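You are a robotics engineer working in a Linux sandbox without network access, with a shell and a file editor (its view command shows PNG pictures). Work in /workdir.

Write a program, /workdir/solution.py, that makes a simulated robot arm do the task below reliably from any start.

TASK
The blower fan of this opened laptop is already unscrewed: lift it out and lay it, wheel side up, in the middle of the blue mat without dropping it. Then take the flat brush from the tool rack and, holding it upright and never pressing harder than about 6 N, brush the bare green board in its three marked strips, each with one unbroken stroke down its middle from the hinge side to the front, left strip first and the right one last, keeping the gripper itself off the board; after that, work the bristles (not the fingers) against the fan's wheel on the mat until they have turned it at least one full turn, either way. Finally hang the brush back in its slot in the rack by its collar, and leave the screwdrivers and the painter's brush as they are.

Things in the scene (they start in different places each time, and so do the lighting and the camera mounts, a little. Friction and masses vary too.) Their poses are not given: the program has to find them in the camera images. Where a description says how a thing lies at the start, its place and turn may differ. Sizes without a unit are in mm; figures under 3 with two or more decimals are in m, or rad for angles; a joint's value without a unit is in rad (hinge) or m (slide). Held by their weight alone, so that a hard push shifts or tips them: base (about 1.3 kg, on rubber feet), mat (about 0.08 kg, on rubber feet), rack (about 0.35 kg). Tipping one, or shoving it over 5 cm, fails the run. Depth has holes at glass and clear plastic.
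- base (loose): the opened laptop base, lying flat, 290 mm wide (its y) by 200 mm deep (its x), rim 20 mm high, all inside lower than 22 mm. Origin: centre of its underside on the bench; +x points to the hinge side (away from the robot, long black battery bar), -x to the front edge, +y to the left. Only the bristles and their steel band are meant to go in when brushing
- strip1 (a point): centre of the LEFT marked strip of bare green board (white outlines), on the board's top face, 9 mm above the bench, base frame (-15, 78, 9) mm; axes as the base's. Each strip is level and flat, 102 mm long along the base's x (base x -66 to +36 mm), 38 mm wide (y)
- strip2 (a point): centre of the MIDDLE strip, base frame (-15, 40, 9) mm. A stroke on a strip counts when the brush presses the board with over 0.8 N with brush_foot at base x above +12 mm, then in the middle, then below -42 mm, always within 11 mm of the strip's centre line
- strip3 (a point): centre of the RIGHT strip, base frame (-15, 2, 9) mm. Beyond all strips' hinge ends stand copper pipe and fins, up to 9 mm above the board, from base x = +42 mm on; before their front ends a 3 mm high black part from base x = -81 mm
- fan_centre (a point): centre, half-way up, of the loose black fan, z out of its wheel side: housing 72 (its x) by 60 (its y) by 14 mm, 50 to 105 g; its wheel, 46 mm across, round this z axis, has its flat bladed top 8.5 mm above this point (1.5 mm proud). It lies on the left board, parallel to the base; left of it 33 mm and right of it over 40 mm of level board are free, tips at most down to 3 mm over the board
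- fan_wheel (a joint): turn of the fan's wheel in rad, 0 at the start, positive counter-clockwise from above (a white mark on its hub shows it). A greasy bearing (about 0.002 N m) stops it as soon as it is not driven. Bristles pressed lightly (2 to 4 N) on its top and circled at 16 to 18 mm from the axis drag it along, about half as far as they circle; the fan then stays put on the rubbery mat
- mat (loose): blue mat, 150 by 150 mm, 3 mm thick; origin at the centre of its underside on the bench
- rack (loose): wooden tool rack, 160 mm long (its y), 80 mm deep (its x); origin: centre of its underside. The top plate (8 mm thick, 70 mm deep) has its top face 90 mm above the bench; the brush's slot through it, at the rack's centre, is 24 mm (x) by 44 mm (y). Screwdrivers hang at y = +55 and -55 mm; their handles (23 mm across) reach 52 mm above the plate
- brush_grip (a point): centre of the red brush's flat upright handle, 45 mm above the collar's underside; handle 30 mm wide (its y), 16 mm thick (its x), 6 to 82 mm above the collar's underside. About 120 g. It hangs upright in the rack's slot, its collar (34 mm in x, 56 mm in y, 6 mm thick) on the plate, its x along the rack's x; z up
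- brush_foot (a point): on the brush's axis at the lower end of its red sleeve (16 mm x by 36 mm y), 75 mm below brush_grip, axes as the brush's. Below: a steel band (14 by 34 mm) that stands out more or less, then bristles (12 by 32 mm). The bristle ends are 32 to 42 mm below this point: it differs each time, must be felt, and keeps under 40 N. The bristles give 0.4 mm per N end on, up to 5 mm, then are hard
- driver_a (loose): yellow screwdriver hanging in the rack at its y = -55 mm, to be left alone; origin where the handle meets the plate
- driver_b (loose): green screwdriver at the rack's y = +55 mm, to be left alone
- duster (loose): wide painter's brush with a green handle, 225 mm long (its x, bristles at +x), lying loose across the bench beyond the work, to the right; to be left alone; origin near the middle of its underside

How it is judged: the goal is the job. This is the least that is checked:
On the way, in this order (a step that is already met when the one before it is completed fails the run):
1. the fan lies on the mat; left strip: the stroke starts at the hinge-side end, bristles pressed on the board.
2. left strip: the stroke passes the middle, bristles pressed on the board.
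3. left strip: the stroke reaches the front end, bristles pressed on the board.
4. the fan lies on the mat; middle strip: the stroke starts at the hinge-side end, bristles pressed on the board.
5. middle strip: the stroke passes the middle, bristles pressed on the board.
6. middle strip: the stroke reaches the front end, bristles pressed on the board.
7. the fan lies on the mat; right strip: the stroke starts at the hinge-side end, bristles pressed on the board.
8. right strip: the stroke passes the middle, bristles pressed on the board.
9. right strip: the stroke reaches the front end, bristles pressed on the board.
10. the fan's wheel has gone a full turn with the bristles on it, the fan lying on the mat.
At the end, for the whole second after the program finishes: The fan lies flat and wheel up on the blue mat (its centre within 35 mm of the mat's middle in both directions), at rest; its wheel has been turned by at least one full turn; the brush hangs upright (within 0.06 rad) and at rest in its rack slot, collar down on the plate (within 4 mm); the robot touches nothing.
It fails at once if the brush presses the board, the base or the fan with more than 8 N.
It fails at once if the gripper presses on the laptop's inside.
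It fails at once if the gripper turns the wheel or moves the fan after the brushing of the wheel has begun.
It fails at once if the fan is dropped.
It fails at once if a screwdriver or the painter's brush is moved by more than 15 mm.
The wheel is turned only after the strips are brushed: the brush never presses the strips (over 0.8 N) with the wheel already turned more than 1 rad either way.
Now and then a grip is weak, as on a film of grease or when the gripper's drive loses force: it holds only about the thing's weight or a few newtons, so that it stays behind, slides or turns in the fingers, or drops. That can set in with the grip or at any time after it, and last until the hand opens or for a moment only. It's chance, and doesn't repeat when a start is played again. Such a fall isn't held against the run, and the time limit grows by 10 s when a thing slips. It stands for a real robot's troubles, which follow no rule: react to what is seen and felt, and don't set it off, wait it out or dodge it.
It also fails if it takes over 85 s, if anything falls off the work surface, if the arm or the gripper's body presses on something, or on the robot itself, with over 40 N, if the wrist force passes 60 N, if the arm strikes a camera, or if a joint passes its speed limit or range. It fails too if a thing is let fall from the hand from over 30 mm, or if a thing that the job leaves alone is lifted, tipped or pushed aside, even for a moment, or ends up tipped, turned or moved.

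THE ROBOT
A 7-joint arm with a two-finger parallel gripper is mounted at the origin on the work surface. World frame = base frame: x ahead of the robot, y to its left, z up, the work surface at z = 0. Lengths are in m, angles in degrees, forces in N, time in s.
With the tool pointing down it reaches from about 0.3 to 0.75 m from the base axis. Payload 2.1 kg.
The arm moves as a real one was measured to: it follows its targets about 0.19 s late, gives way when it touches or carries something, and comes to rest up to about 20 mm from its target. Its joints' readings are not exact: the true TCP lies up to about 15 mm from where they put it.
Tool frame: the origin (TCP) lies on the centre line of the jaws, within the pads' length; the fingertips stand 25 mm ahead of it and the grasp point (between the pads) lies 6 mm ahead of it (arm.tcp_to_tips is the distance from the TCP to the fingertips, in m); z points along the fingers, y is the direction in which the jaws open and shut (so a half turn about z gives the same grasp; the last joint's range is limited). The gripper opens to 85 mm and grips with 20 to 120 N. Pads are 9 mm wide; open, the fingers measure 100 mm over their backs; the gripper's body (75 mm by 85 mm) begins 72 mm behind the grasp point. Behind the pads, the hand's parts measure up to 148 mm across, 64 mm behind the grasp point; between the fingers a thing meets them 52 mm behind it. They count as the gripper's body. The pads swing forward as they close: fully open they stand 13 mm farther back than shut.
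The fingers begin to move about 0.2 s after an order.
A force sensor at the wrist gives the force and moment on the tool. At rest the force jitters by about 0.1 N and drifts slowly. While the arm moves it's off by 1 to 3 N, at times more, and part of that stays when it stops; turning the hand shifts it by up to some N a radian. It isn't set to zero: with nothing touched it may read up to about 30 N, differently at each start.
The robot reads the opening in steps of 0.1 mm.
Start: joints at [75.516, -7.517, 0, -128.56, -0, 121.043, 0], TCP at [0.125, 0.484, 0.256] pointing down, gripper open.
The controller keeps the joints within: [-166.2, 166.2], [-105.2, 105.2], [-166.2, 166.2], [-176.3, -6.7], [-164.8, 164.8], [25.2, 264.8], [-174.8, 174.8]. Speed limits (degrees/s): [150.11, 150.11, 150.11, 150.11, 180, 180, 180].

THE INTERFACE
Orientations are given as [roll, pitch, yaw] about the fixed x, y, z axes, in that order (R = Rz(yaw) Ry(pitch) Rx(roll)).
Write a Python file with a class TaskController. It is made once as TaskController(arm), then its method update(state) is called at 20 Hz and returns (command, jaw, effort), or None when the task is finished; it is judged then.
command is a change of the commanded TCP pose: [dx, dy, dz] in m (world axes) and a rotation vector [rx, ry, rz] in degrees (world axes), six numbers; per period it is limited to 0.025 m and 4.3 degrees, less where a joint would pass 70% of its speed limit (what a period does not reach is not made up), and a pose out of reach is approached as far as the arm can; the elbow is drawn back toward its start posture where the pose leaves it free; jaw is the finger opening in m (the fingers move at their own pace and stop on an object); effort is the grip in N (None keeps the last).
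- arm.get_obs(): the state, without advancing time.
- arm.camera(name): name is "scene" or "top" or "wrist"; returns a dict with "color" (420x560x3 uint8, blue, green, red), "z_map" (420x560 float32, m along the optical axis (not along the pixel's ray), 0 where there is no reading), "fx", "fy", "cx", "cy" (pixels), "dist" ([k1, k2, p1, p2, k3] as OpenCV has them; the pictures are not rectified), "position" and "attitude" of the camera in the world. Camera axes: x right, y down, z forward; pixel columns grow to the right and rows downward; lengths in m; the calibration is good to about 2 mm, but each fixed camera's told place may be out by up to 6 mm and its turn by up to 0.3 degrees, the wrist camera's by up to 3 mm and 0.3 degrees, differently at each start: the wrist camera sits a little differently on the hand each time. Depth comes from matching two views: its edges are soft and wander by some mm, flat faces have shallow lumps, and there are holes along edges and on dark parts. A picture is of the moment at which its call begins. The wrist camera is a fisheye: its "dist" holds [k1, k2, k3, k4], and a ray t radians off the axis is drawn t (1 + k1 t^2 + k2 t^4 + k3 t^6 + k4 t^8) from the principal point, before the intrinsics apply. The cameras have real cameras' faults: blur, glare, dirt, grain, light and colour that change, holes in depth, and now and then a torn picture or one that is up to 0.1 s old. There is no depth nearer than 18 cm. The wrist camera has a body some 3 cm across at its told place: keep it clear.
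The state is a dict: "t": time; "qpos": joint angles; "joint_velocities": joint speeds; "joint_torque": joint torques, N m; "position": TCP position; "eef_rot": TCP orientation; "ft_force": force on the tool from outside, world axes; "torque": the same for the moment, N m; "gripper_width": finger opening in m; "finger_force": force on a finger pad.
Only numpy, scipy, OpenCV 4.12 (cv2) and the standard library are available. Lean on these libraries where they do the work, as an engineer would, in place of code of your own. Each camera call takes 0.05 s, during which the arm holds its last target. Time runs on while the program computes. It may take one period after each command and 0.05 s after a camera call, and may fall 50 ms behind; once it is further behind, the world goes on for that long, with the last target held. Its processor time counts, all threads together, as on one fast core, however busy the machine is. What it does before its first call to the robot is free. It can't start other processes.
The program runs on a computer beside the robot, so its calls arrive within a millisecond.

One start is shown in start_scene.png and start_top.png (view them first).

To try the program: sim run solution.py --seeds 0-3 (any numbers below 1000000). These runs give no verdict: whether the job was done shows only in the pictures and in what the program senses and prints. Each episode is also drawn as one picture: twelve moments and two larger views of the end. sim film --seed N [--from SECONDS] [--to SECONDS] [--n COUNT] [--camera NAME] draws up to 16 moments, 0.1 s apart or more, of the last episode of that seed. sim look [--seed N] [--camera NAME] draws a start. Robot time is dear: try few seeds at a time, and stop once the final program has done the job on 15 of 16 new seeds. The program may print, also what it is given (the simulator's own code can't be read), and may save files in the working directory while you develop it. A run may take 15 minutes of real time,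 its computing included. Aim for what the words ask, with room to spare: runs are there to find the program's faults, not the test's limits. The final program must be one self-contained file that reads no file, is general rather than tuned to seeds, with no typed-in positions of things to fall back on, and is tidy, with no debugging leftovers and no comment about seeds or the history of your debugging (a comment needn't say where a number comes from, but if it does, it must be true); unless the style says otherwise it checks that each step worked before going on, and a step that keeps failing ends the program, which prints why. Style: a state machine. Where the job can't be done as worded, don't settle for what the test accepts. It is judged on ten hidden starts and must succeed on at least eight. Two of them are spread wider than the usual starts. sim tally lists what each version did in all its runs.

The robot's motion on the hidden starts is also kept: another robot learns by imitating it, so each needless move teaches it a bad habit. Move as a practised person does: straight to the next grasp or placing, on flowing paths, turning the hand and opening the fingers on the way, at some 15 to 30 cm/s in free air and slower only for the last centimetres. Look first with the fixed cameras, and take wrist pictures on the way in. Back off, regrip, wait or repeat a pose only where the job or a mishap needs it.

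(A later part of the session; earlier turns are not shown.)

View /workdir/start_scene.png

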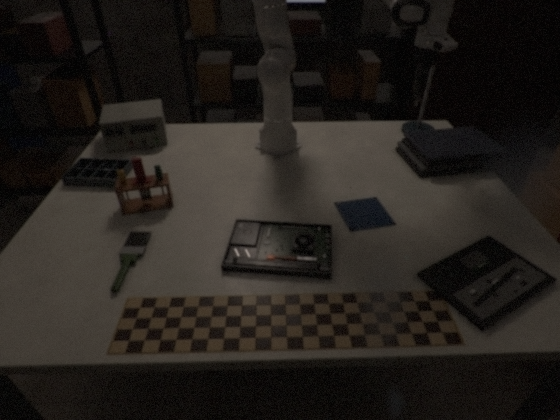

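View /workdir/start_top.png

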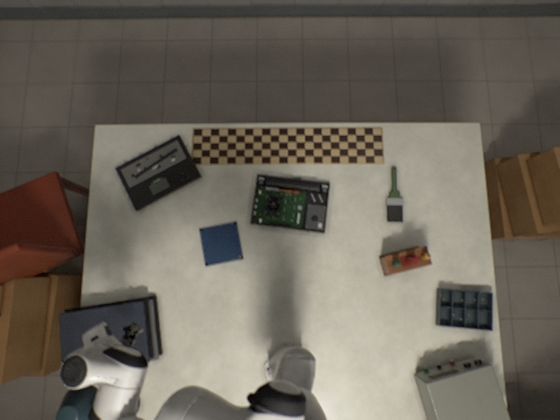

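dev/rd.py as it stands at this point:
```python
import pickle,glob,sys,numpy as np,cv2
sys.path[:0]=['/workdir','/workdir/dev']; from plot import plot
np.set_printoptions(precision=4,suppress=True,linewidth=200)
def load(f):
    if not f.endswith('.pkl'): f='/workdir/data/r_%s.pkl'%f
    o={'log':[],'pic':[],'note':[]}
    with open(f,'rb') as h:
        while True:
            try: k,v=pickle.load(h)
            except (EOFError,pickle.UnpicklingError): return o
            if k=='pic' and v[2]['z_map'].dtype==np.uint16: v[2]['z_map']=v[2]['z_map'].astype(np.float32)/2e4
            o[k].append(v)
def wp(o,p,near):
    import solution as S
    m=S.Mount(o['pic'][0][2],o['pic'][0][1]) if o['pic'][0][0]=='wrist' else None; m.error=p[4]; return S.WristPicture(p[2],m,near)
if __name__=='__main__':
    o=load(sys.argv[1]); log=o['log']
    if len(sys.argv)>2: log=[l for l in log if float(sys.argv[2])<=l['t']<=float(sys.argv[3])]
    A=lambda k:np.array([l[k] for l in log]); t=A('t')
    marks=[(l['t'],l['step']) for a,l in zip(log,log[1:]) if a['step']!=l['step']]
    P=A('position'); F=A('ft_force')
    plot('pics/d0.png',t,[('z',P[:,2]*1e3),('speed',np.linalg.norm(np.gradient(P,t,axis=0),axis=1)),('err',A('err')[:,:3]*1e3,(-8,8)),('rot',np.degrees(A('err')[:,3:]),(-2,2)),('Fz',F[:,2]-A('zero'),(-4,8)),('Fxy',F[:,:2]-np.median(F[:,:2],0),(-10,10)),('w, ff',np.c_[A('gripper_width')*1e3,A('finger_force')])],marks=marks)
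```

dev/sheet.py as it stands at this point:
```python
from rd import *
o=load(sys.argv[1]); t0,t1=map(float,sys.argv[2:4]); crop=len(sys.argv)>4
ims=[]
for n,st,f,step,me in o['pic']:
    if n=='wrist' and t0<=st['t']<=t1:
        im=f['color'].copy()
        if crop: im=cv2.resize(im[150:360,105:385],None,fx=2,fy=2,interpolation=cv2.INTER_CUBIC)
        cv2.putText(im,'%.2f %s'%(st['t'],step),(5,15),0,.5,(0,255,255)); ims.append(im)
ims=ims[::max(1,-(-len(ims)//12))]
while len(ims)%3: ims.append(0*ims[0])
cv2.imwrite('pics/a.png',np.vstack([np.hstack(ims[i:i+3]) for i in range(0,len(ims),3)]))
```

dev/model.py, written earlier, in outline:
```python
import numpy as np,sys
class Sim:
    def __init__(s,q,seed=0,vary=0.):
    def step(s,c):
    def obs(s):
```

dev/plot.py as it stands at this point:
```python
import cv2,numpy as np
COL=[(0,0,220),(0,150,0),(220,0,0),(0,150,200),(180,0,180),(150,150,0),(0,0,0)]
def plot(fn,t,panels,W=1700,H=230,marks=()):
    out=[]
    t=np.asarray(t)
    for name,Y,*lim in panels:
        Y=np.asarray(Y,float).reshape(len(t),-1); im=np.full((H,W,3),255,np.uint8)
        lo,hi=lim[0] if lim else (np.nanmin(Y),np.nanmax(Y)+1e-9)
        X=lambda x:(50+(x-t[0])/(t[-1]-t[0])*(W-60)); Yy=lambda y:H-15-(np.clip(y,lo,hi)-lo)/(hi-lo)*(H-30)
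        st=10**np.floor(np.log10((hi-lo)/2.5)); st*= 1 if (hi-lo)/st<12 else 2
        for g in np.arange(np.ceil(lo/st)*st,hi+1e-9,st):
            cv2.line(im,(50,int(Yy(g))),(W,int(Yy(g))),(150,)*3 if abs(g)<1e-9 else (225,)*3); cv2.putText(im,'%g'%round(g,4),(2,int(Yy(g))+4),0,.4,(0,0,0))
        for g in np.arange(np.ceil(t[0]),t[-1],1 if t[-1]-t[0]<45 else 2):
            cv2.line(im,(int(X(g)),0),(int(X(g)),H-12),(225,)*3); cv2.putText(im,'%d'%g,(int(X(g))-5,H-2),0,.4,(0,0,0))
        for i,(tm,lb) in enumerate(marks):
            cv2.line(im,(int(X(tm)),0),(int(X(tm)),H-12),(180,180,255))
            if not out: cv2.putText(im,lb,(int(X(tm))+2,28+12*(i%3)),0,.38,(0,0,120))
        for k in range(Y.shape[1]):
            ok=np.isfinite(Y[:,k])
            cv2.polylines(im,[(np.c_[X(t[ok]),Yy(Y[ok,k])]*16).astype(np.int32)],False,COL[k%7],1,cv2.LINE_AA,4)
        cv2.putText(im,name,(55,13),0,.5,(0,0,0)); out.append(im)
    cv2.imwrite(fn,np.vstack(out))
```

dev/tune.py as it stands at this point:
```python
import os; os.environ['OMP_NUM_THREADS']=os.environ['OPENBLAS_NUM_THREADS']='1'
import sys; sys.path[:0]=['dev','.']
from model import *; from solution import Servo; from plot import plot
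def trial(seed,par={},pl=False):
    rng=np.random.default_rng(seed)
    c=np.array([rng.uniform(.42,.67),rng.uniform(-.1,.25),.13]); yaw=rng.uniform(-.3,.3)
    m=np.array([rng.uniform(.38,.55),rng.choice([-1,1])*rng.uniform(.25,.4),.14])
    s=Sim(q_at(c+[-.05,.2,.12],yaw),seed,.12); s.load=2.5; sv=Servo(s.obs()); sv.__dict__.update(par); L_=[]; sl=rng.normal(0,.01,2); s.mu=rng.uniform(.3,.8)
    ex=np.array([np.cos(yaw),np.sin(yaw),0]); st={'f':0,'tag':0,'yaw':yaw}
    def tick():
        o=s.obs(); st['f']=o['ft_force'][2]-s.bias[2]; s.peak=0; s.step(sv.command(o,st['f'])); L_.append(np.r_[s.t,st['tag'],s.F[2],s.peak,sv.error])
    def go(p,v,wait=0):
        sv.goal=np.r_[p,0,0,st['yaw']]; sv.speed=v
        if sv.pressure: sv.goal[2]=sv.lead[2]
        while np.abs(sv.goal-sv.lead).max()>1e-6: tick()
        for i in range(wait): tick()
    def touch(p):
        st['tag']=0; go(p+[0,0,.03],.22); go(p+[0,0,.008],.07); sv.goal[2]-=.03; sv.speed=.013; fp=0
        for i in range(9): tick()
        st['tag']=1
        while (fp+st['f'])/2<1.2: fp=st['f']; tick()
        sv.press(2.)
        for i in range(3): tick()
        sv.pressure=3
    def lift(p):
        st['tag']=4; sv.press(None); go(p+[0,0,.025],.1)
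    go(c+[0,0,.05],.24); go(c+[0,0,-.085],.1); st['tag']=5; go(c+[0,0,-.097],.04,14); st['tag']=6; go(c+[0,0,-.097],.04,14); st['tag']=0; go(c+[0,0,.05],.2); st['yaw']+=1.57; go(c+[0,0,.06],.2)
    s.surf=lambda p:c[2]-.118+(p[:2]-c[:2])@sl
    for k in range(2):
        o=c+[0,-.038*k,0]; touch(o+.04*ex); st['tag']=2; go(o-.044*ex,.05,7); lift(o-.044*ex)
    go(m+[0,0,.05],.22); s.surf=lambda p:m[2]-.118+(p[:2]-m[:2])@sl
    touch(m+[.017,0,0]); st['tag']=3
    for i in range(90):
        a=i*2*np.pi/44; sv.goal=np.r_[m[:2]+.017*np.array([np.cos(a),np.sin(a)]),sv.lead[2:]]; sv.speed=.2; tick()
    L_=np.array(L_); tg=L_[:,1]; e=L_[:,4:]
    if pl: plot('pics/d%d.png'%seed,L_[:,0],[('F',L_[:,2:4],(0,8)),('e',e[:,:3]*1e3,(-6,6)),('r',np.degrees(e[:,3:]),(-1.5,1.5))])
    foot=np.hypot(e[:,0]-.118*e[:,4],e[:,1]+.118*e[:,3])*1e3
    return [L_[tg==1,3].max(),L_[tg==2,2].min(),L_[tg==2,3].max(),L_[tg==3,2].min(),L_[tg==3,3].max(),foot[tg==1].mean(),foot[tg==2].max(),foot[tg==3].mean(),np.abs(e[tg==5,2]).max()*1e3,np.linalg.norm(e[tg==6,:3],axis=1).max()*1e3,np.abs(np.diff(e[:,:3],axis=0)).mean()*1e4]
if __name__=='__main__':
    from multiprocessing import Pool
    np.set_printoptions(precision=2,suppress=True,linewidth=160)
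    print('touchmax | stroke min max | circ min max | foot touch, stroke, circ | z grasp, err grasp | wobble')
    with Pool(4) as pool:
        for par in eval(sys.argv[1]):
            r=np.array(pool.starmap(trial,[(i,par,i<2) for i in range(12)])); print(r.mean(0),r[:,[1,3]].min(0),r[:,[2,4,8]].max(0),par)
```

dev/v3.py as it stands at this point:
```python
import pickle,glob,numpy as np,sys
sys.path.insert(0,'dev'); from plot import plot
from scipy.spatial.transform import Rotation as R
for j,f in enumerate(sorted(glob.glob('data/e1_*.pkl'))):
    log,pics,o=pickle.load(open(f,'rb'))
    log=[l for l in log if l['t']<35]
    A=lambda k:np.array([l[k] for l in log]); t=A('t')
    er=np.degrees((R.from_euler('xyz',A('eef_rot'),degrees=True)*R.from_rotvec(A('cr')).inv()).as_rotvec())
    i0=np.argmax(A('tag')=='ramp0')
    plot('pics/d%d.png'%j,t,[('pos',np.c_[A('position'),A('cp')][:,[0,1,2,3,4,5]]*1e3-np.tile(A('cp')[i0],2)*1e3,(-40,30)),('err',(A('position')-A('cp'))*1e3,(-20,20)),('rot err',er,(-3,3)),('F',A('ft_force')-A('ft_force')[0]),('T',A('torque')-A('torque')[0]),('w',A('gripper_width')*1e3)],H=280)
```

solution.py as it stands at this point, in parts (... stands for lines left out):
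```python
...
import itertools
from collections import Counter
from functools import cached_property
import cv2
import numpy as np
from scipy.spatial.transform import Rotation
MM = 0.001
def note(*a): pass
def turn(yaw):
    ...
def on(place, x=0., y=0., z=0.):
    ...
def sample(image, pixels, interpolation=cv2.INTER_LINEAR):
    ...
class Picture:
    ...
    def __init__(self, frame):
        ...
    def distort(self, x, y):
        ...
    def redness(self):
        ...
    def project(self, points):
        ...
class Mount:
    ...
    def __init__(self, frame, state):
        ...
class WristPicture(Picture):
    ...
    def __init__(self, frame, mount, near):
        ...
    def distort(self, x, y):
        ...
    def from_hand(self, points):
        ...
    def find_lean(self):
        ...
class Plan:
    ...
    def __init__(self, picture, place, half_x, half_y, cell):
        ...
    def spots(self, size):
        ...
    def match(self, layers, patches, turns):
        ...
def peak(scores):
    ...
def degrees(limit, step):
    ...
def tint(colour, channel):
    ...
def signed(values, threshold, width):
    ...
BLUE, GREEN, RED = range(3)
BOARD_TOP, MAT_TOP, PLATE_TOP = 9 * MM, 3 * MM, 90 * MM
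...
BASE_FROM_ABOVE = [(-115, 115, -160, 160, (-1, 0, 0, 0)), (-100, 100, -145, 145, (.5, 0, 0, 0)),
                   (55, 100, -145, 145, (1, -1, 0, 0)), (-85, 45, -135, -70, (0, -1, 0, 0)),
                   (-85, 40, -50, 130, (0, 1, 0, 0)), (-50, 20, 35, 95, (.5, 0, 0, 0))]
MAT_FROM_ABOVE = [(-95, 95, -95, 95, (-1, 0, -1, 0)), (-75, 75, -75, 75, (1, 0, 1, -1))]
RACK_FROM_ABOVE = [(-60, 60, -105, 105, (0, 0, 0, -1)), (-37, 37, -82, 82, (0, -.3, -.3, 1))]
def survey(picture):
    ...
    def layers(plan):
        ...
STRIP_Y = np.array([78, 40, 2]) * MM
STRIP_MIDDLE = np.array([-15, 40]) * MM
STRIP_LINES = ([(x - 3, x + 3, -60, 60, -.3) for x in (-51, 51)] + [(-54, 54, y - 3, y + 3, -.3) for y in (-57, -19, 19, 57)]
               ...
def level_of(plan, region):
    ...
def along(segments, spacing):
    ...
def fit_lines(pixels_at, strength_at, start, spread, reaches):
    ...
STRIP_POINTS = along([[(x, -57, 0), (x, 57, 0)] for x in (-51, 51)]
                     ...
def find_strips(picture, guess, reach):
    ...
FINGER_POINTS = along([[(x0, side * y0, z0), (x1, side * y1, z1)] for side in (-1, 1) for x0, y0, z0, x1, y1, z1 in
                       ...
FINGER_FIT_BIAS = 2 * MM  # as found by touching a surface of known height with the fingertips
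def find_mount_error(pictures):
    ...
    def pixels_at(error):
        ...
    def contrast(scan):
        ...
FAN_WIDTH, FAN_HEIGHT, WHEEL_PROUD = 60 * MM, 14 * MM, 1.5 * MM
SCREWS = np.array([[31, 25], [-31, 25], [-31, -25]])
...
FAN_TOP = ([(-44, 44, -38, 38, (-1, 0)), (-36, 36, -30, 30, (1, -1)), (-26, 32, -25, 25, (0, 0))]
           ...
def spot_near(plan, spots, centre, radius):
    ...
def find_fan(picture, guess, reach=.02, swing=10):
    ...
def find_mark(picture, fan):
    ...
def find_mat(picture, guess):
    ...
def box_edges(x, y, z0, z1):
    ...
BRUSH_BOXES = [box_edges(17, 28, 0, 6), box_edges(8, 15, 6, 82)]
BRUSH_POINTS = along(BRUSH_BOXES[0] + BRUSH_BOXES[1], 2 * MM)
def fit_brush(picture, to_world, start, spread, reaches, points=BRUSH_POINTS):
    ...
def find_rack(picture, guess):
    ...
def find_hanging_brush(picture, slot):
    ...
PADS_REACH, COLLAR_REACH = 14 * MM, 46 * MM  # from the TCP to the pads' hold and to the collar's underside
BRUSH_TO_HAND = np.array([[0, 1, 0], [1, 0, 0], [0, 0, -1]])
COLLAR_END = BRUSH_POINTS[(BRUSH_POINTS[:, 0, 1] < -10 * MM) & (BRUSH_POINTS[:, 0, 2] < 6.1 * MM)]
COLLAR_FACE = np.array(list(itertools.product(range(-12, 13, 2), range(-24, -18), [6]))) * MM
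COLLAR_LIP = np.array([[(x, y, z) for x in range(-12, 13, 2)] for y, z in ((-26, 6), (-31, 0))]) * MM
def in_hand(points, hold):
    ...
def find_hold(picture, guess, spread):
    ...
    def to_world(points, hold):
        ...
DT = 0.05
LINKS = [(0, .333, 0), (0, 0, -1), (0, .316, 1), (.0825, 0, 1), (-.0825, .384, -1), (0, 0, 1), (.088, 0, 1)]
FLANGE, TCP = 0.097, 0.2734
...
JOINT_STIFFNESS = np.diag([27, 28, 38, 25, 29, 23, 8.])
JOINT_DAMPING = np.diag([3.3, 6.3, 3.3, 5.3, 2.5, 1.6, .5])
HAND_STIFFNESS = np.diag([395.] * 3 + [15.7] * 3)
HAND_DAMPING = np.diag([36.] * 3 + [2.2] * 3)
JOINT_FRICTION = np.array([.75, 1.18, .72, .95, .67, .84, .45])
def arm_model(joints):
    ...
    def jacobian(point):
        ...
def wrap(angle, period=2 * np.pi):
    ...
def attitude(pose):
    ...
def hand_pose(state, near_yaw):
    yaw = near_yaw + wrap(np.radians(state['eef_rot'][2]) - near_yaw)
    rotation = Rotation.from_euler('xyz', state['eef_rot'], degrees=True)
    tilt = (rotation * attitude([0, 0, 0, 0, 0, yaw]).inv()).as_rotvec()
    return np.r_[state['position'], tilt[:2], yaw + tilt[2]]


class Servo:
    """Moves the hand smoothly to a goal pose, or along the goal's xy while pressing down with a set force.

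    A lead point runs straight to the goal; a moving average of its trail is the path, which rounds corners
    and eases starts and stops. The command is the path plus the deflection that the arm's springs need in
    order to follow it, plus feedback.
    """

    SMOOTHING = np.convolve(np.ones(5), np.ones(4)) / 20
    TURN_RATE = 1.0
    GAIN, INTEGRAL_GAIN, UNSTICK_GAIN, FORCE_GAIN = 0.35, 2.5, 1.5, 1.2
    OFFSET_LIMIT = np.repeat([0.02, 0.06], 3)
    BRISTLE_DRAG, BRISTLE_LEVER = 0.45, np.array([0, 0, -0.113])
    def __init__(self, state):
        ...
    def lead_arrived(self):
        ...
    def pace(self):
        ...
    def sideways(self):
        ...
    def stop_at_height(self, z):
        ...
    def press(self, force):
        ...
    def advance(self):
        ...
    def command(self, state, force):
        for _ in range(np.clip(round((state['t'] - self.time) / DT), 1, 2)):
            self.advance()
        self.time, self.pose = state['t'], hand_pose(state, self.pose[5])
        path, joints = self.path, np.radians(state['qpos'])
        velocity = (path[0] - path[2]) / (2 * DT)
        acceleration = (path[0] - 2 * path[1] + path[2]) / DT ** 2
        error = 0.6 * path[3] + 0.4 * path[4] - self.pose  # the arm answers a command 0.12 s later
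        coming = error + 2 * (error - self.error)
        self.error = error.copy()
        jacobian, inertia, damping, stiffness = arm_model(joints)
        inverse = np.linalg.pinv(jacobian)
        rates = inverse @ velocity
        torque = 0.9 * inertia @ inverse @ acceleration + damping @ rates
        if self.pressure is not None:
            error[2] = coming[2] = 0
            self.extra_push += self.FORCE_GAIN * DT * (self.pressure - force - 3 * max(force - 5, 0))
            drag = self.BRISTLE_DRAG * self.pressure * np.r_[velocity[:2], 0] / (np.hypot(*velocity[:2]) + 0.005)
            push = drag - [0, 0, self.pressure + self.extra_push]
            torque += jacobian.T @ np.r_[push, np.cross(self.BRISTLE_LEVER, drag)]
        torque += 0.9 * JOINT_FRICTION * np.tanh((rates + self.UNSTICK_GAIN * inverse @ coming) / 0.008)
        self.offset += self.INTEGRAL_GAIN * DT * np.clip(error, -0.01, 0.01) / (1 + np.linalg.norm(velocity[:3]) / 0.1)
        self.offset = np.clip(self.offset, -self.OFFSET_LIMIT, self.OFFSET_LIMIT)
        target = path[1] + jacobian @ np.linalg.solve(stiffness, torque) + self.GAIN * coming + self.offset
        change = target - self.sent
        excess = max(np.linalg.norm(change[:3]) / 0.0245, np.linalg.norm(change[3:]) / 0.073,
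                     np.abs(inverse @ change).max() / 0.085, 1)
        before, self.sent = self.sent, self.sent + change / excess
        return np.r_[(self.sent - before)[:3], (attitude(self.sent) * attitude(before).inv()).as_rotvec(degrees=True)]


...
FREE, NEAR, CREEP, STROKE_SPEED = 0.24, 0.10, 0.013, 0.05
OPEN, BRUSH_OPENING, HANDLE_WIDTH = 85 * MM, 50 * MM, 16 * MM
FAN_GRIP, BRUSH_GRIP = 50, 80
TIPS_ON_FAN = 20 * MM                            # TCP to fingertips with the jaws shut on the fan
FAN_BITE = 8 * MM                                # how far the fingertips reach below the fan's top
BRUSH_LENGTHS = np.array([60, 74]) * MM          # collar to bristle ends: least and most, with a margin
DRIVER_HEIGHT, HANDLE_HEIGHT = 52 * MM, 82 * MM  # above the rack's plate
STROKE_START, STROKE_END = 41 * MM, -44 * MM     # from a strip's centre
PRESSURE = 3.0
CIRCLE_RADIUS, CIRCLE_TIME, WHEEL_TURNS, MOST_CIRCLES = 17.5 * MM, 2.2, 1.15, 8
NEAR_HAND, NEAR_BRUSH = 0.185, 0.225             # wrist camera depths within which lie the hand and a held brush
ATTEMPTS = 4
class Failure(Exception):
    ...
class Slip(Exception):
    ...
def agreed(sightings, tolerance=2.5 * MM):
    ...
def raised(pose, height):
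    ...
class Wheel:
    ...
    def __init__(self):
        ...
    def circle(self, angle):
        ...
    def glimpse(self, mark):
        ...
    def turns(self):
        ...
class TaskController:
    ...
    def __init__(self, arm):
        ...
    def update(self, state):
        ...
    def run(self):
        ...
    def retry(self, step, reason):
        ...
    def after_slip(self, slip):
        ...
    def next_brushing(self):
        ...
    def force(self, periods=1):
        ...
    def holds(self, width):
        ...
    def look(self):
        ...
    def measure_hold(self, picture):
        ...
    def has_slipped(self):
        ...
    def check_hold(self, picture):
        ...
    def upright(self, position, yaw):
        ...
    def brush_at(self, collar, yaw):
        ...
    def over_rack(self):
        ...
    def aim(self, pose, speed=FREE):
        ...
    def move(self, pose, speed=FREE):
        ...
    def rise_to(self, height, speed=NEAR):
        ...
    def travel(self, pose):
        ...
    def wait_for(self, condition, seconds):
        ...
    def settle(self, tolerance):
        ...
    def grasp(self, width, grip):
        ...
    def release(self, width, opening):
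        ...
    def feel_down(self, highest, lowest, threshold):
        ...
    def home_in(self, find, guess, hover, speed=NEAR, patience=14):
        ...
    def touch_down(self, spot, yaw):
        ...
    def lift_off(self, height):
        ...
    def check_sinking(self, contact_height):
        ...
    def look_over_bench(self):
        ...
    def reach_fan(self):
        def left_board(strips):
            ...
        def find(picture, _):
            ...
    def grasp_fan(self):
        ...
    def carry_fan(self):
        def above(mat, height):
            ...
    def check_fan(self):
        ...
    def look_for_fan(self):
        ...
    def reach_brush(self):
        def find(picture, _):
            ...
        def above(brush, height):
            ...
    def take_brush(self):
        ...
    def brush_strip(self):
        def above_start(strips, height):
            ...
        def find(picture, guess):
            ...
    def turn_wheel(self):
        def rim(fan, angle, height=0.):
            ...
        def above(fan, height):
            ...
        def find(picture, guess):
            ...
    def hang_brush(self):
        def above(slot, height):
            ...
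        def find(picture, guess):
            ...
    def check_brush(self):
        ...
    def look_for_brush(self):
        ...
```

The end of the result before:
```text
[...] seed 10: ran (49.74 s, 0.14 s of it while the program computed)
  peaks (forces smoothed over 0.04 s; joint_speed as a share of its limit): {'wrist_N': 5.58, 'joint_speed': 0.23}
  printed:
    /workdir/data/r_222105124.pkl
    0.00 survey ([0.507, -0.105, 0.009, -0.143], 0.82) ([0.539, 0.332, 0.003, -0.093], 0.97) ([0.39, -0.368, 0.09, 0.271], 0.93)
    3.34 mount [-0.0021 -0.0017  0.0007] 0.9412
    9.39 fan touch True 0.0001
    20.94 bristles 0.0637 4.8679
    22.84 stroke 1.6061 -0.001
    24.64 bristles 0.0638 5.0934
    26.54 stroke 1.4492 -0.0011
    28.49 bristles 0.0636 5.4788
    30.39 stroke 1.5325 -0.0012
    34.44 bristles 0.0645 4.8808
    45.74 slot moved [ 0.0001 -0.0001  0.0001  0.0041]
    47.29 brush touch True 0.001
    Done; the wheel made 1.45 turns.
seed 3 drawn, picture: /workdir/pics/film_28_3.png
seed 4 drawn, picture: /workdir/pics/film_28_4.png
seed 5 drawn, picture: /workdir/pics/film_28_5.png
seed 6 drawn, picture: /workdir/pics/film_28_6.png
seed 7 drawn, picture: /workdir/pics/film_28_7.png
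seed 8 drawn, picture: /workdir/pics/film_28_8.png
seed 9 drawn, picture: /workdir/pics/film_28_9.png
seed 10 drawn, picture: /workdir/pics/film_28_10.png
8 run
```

```bash
cd /workdir; cat > dev/t9.py <<'E'
from rd import *
import solution as S
o=load('221984462'); out=[]
for pc in [p for p in o['pic'] if p[0]=='wrist'][:6]:
    p=wp(o,pc[:4]+(np.zeros(3),),.185); S.note=lambda *a: print(pc[1]['t'],*a); e=S.find_mount_error([p])+[0,0,.002]
    uv=p.project(p.from_hand(S.FINGER_POINTS[:,0]-e))[0]; im=cv2.resize(p.frame['color'],None,fx=4,fy=4,interpolation=cv2.INTER_CUBIC)
    for u in uv: cv2.circle(im,tuple(((u+.5)*4-.5).round().astype(int)),1,(0,0,255),-1)
    out.append(np.hstack([im[245*4:315*4,105*4:175*4],im[245*4:315*4,320*4:390*4]]))
cv2.imwrite('pics/a.png',np.vstack([np.hstack(out[i:i+3]) for i in range(0,6,3)]))
E
python3 dev/t9.py; python3 dev/rd.py 221984201; sim film --seed 9 --from 5.4 --to 7.7 --n 12 --camera wrist
```

View /workdir/pics/a.png

View /workdir/pics/d0.png

```text
0.0 mount [ 0.0002  0.0004 -0.0006] 0.8137254901960784
3.7 mount [-0.0001 -0.     -0.0015] 0.8137254901960784
3.85 mount [-0.0002 -0.0001 -0.0018] 0.8529411764705882
4.05 mount [-0.0001 -0.0001 -0.0018] 0.8627450980392157
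4.25 mount [ 0.      0.     -0.0009] 0.7450980392156863
4.45 mount [ 0.      0.0003 -0.0014] 0.7843137254901961
picture: /workdir/pics/part_0_9.png
```

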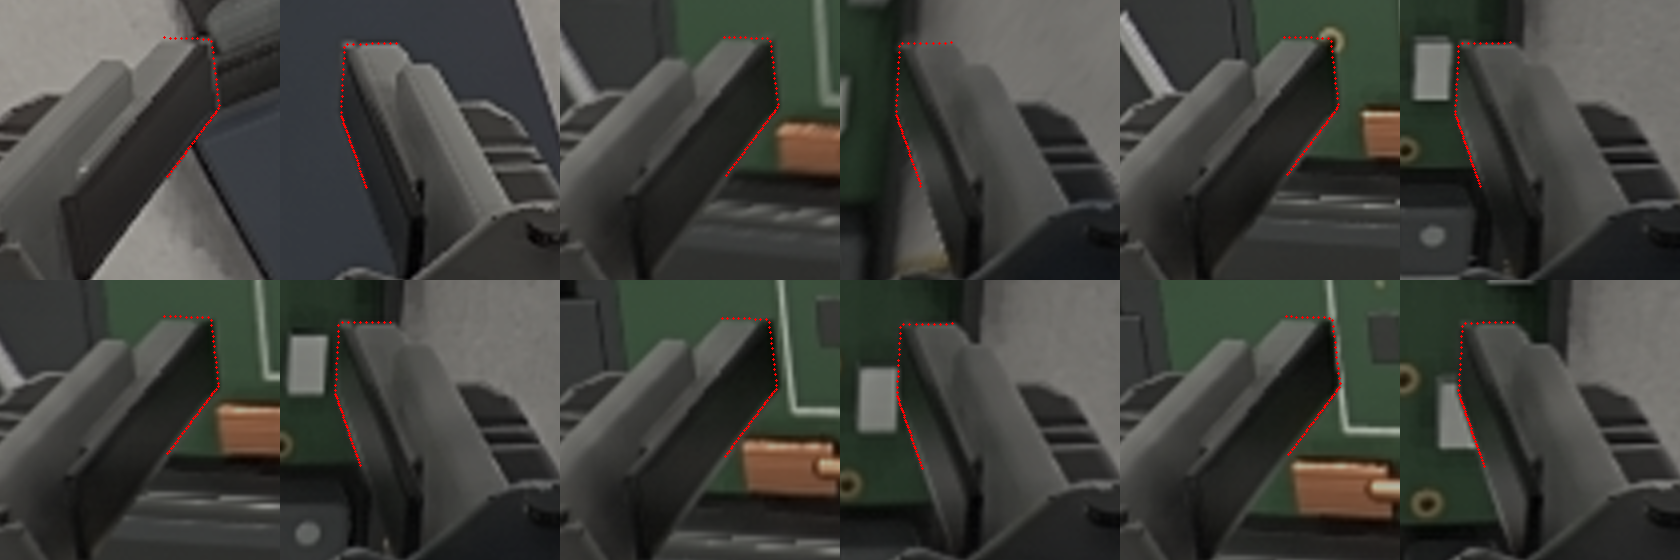

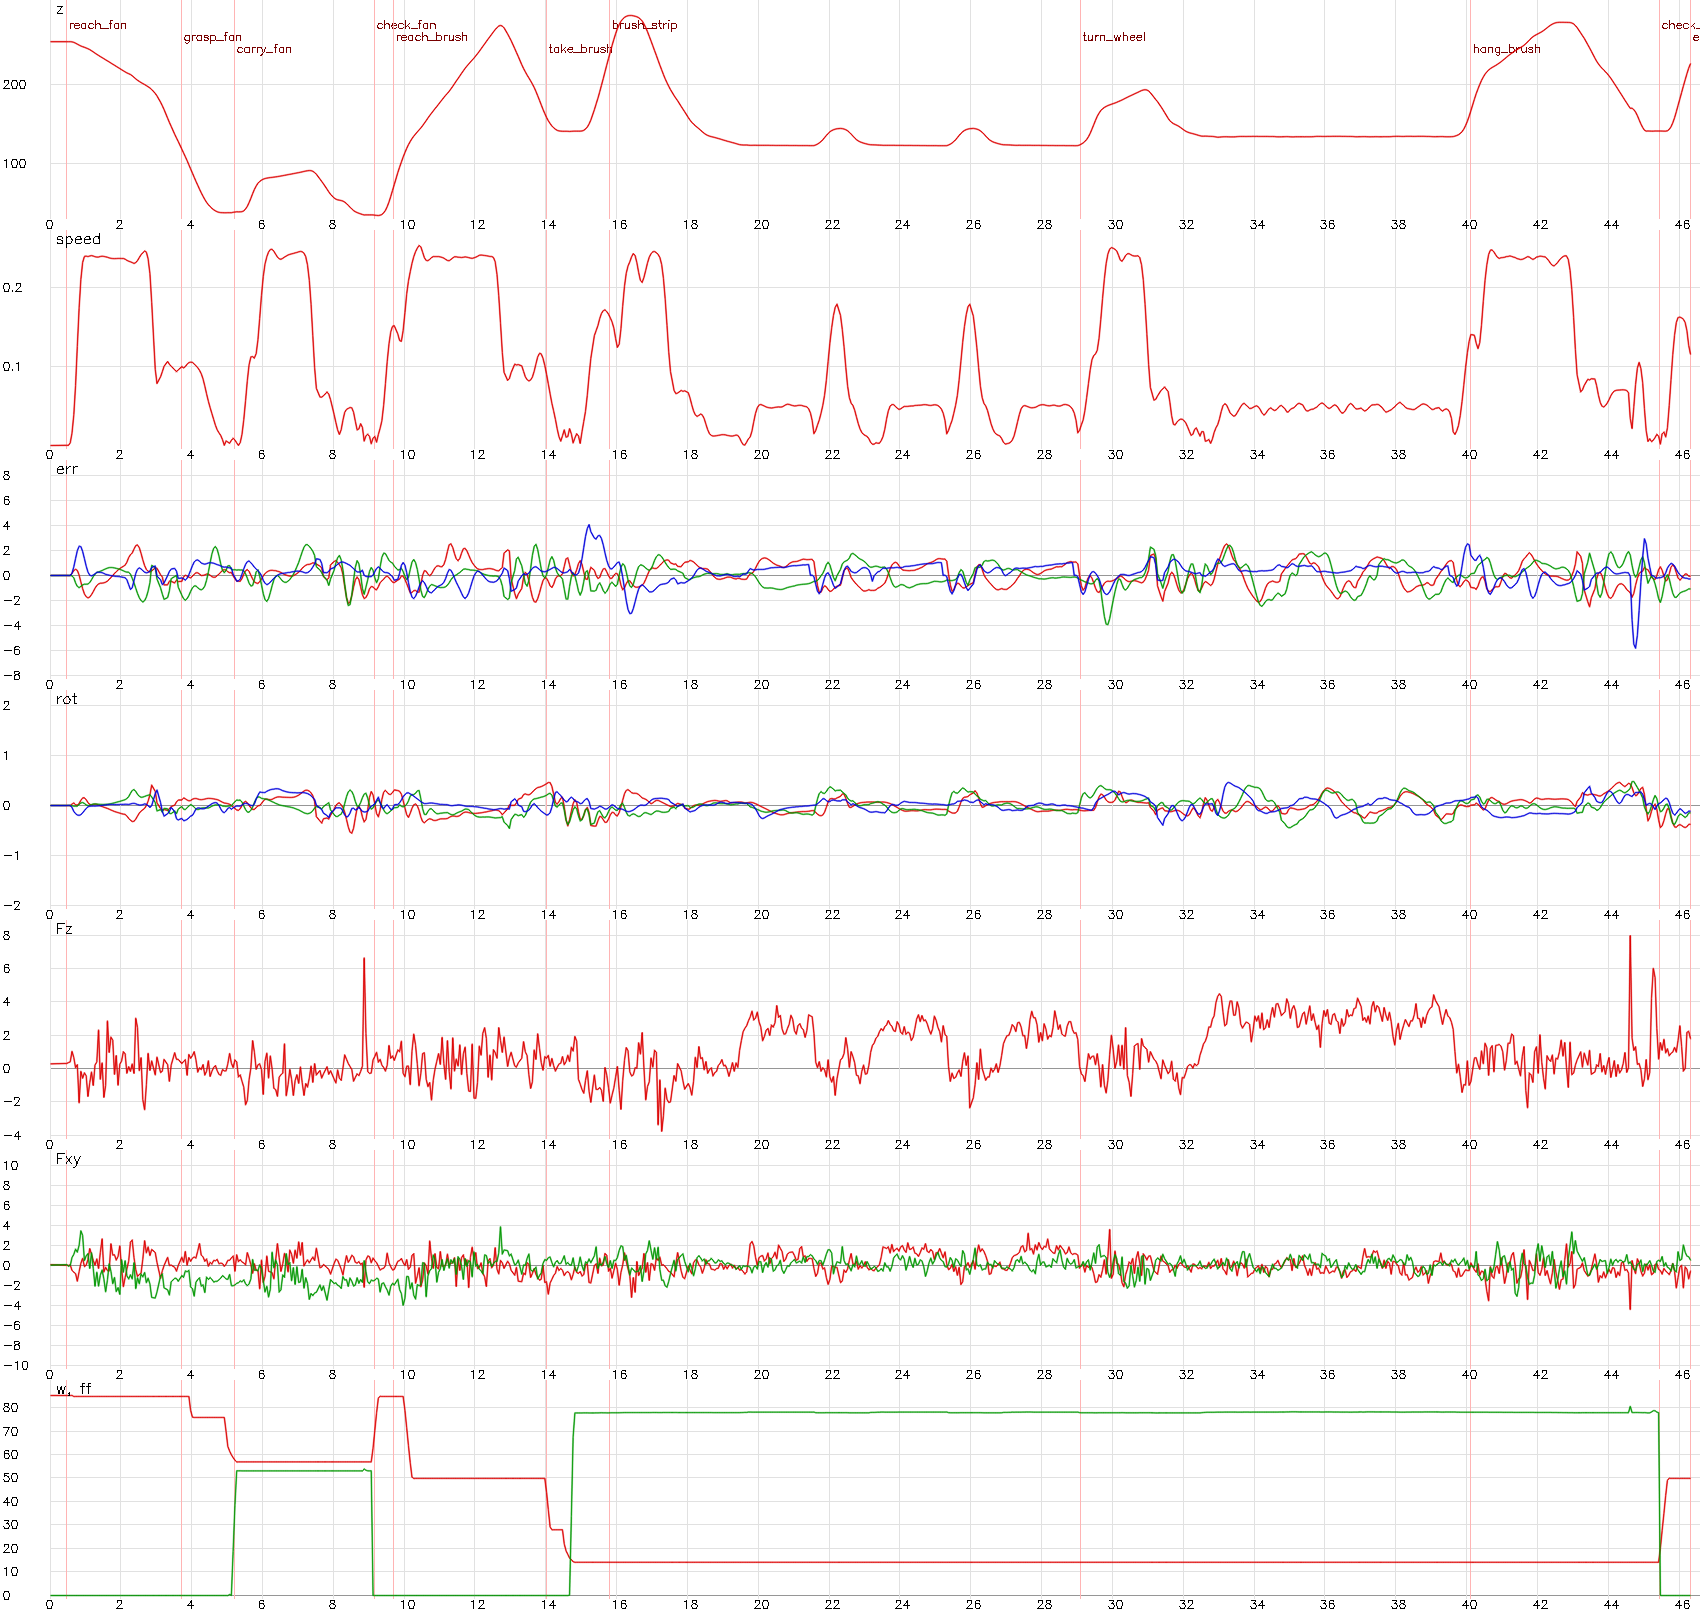

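```bash
cd /workdir; cat > dev/t10.py <<'E'
from rd import *
import solution as S
for n in sys.argv[1:]:
    o=load(n); N=o['note']; L=o['log']
    if not any(a[0]=='brush touch' for t,a in N): continue
    tb=[t for t,a in N if a[0]=='brush touch'][-1]
    r=[a[1] for t,a in N if a[0]=='rack' and t>tb][0]; b=[a[1] for t,a in N if a[0]=='brush' and t>tb][0]
    sl=np.median([a[1] for t,a in N if a[0]=='rack' and tb-5<t<tb],0); T=S.turn(sl[3])[:2,:2]
    t0=[l['t'] for l in L if l['step']=='take_brush'][0]
    r0=np.median([a[1] for t,a in N if a[0]=='rack' and t<t0],0); b0=np.median([a[1] for t,a in N if a[0]=='brush' and t<t0],0)
    H=np.array([a[1] for t,a in N if a[0]=='hold'])
    ins=[l for l in L if tb-1.2<l['t']<tb-.3]; e=np.array([l['err'][:2]+.076*np.array([-l['err'][4],l['err'][3]]) for l in ins])@T
    print(n,'final b-r',((b[:2]-r[:2])@T*1e3).round(1),'first b-r',((b0[:2]-r0[:2])@T*1e3).round(1),'r-sl',((r[:2]-sl[:2])@T*1e3).round(1),'yaw b0,r0,sl',np.round([b0[2],r0[3],sl[3]],3),'hold',H[0],H[-1,3].round(3),'servo',(np.abs(e).max(0)*1e3).round(1),'F',round(max(l['ft_force'][2]-l['zero'] for l in ins)-np.median([l['ft_force'][2]-l['zero'] for l in ins]),1))
E
python3 dev/t10.py data/r_22175*.pkl data/r_22198*.pkl data/r_222*.pkl; python3 dev/sheet.py 221984201 43 47 c; python3 dev/rd.py 222101994
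```

View /workdir/pics/part_0_9.png

View /workdir/pics/d0.png

```text
data/r_221754855.pkl final b-r [-1.2  0.6] first b-r [-0.3 -0. ] r-sl [-0.3  0.5] yaw b0,r0,sl [0.072 0.062 0.059] hold [ 0.0033 -0.0002 -0.0013  0.      0.0059] 0.0 servo [2.3 2.5] F 1.7
data/r_221754988.pkl final b-r [-0.9  0.4] first b-r [ 0.2 -0. ] r-sl [0.4 0.7] yaw b0,r0,sl [-0.051 -0.052 -0.04 ] hold [-0.0002 -0.0008 -0.0013  0.      0.0083] 0.012 servo [1.3 1.6] F 0.9
data/r_221984201.pkl final b-r [-0.9 -0. ] first b-r [-0.1 -1.2] r-sl [-0.3  0.9] yaw b0,r0,sl [0.242 0.263 0.258] hold [ 0.0012  0.0006 -0.001   0.      0.0094] 0.007 servo [2.  2.8] F 19.5
data/r_221984462.pkl final b-r [-1.   0.5] first b-r [0.3 0.1] r-sl [ 0.8 -0.3] yaw b0,r0,sl [-0.099 -0.097 -0.089] hold [ 0.0006  0.0024 -0.0008  0.      0.0077] 0.014 servo [1.4 1.2] F 1.0
data/r_221984487.pkl final b-r [-0.2  0.5] first b-r [-0.1 -0.9] r-sl [-0.3 -0. ] yaw b0,r0,sl [0.194 0.186 0.184] hold [ 0.0024 -0.0003 -0.0003  0.      0.0167] -0.002 servo [1.3 2.1] F 1.1
data/r_221984504.pkl final b-r [-0.1 -1.1] first b-r [ 0.1 -0.6] r-sl [-0.2 -0.1] yaw b0,r0,sl [0.159 0.152 0.152] hold [ 0.0031 -0.     -0.0014  0.     -0.0002] -0.006 servo [1.3 2.3] F 1.3
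data/r_222099392.pkl final b-r [-1.1 -0.8] first b-r [0.8 0.4] r-sl [0.6 0.3] yaw b0,r0,sl [0.02  0.017 0.022] hold [ 0.0006  0.     -0.0007  0.      0.0083] 0.005 servo [0.9 1.3] F 0.7
data/r_222102067.pkl final b-r [ 0.7 -2. ] first b-r [-0.5 -1. ] r-sl [-0.   1.2] yaw b0,r0,sl [-0.07  -0.071 -0.067] hold [ 0.0021 -0.0003  0.0001  0.      0.0339] 0.007 servo [1.2 0.9] F 1.6
data/r_222105124.pkl final b-r [-0.3 -0.1] first b-r [0.2 0.8] r-sl [ 0.4 -0.1] yaw b0,r0,sl [0.247 0.245 0.249] hold [ 0.0012  0.0008 -0.0012  0.     -0.0059] 0.002 servo [1.8 0.9] F 0.8
```

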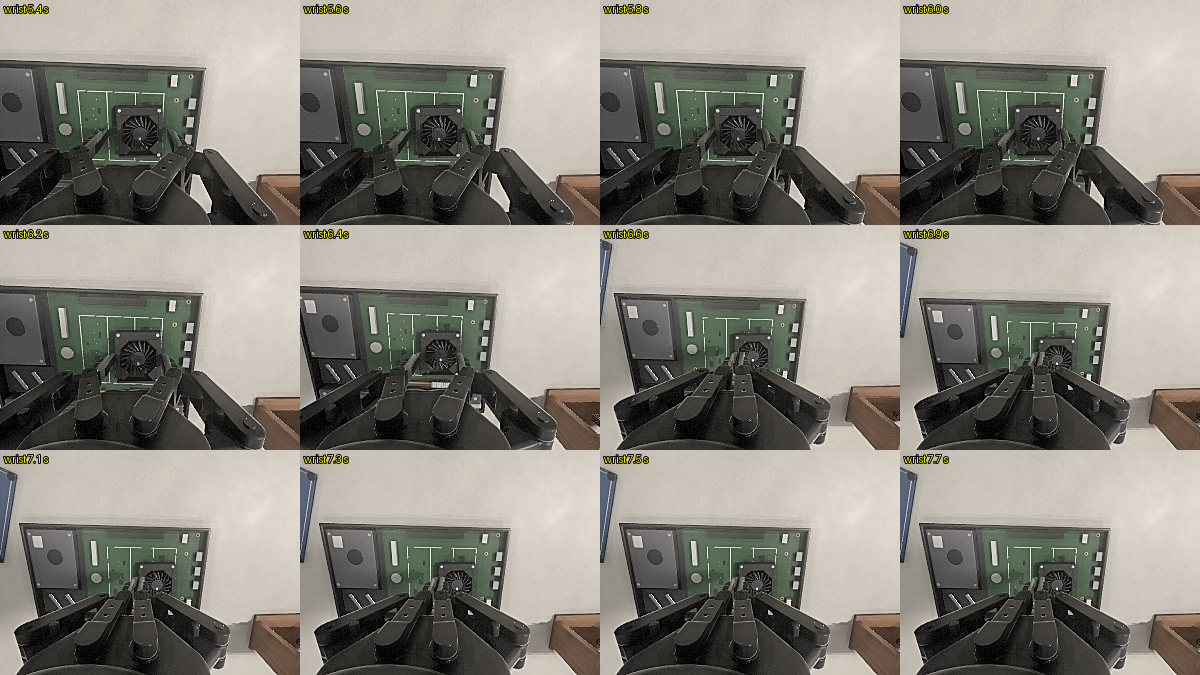

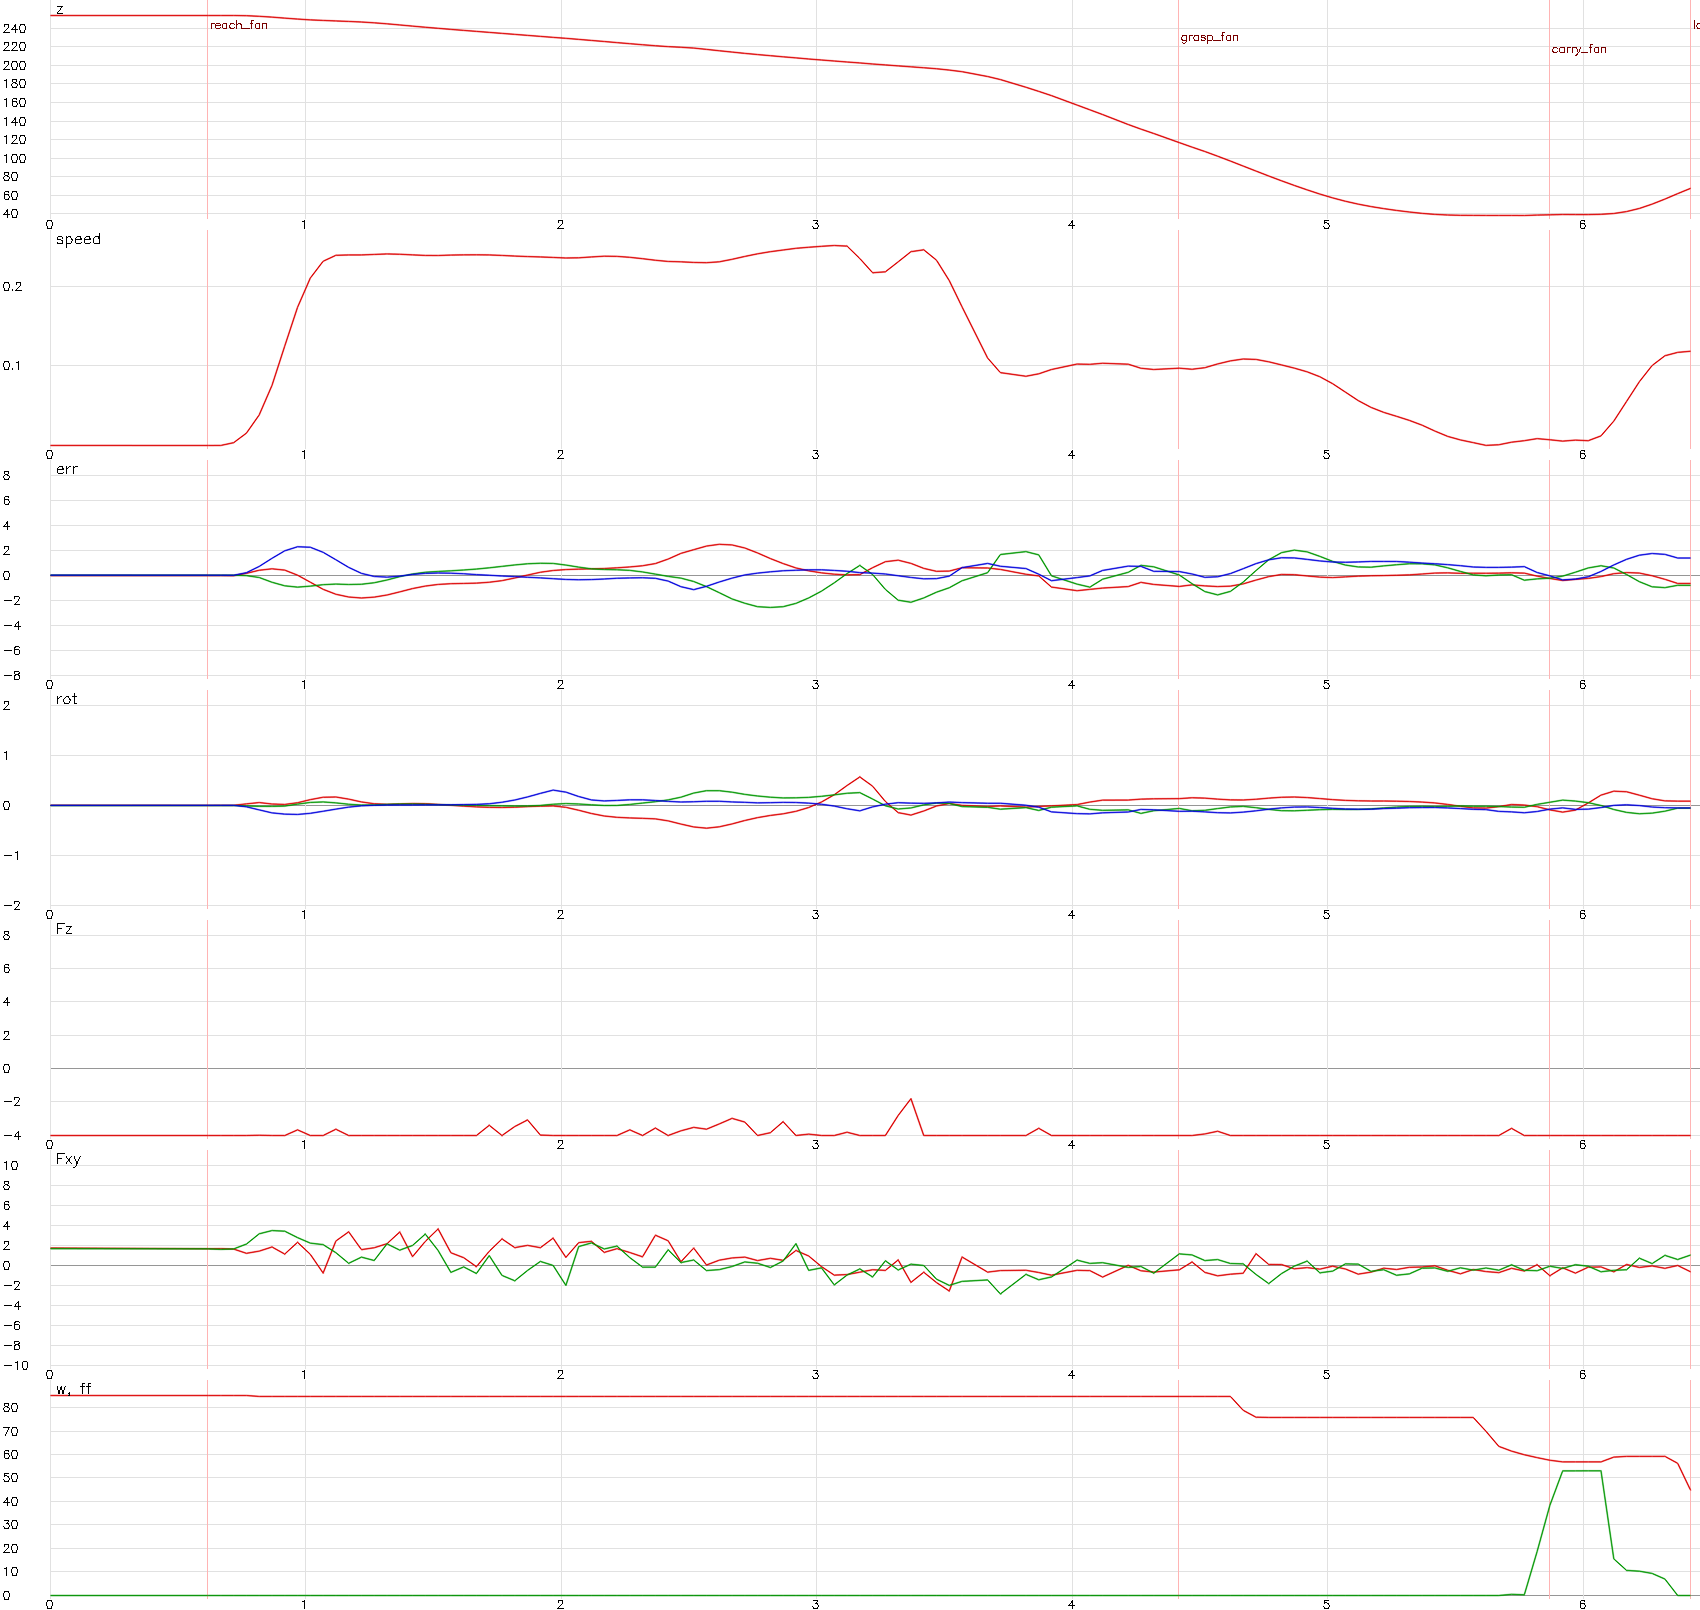

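```bash
cd /workdir; python3 - <<'E'
s=open('solution.py').read()
s=s.replace("        rates = inverse @ velocity\n","""        rates = inverse @ velocity
        N = np.eye(7) - inverse @ jacobian
        rates = rates + self.NM * N @ np.radians(state['joint_velocities']) - self.NP * .64 * joints[2] * N[:, 2]
""").replace("    TURN_RATE = 1.0\n","    TURN_RATE = 1.0\n    NM, NP, LEAD, V0 = 0, 0, 2, .008\n").replace("error + 2 * (error","error + self.LEAD * (error").replace("coming) / 0.008","coming) / self.V0")
open('solution.py','w').write(s)
E
cat > dev/tune2.py <<'E'
import os; os.environ['OMP_NUM_THREADS']=os.environ['OPENBLAS_NUM_THREADS']='1'
import sys; sys.path[:0]=['dev','.']
from model import *; from solution import Servo; from plot import plot
def trial(seed,par={},pl=False):
    rng=np.random.default_rng(seed); sg=rng.choice([-1,1])
    a=np.array([rng.uniform(.38,.56),-sg*rng.uniform(.25,.4),.18]); b=np.array([rng.uniform(.35,.58),sg*rng.uniform(.25,.41),.28]); yaw=sg*1.57
    s=Sim(q_at(a,yaw),seed,.12); s.load=2.5; sv=Servo(s.obs()); sv.__dict__.update(par); L_=[]; st={'tag':0}
    def tick():
        s.step(sv.command(s.obs(),0)); L_.append(np.r_[s.t,st['tag'],sv.error])
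    def go(p,v,wait=0,pic=0):
        sv.goal=np.r_[p,0,0,yaw]; sv.speed=v; k=0
        while np.abs(sv.goal-sv.lead).max()>1e-6:
            k+=1
            if pic and k%3==0: s.step(np.zeros(6)); sv.goal[3:5]=rng.normal(0,.001,2)
            tick()
        for i in range(wait): tick()
    for p,h in ((b,0),(a,.0)):
        st['tag']=0; go(p,.24); go(p-[0,0,.06],.08,pic=1); st['tag']=1; go(p-[0,0,.13],.07); go(p-[0,0,.14],.013,6); st['tag']=0; go(p,.16)
    L_=np.array(L_); tg=L_[:,1]; e=L_[:,2:]
    if pl: plot('pics/d%d.png'%seed,L_[:,0],[('e',e[:,:3]*1e3,(-6,6)),('r',np.degrees(e[:,3:]),(-1.5,1.5))])
    foot=np.hypot(e[:,0]-.08*e[:,4],e[:,1]+.08*e[:,3])*1e3
    return [foot[tg==1].mean(),foot[tg==1].max(),foot[tg==0].mean(),np.abs(np.diff(e[:,:3],axis=0)).mean()*1e4]
if __name__=='__main__':
    from multiprocessing import Pool
    np.set_printoptions(precision=2,suppress=True,linewidth=160)
    with Pool(4) as pool:
        for par in eval(sys.argv[1]):
            r=np.array(pool.starmap(trial,[(i,par,i<2) for i in range(12)])); print(r.mean(0),r.max(0),par)
E
python3 dev/tune2.py "[{},dict(NM=1),dict(NP=1),dict(NM=1,UNSTICK_GAIN=.7),dict(NM=1,UNSTICK_GAIN=0),dict(NM=1,GAIN=.15),dict(NM=1,LEAD=3.5),dict(NM=1,LEAD=1),dict(NM=1,INTEGRAL_GAIN=1.5),dict(NM=1,V0=.016),dict(NM=1,V0=.016,INTEGRAL_GAIN=1.8,LEAD=3)]"
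```

```text
[0.74 2.48 1.93 1.91] [1.12 4.54 2.5  2.06] {}
[0.58 1.67 1.75 1.71] [0.94 2.23 2.42 2.06] {'NM': 1}
[0.55 1.69 1.78 1.56] [0.77 2.19 2.45 1.72] {'NP': 1}
[0.59 1.72 1.76 1.69] [0.97 2.45 2.42 2.01] {'NM': 1, 'UNSTICK_GAIN': 0.7}
[0.61 1.69 1.77 1.7 ] [0.95 2.53 2.41 2.02] {'NM': 1, 'UNSTICK_GAIN': 0}
[0.62 1.71 1.97 1.67] [0.92 2.12 2.75 1.97] {'NM': 1, 'GAIN': 0.15}
[0.63 1.9  1.75 1.83] [1.01 2.7  2.41 2.26] {'NM': 1, 'LEAD': 3.5}
[0.56 1.6  1.76 1.71] [0.89 2.04 2.44 2.02] {'NM': 1, 'LEAD': 1}
[0.75 1.89 1.89 1.67] [1.29 2.8  2.6  2.  ] {'NM': 1, 'INTEGRAL_GAIN': 1.5}
[0.62 1.61 1.77 1.77] [0.92 2.2  2.42 2.08] {'NM': 1, 'V0': 0.016}
[0.72 1.9  1.85 1.82] [1.18 2.9  2.54 2.15] {'NM': 1, 'V0': 0.016, 'INTEGRAL_GAIN': 1.8, 'LEAD': 3}
```

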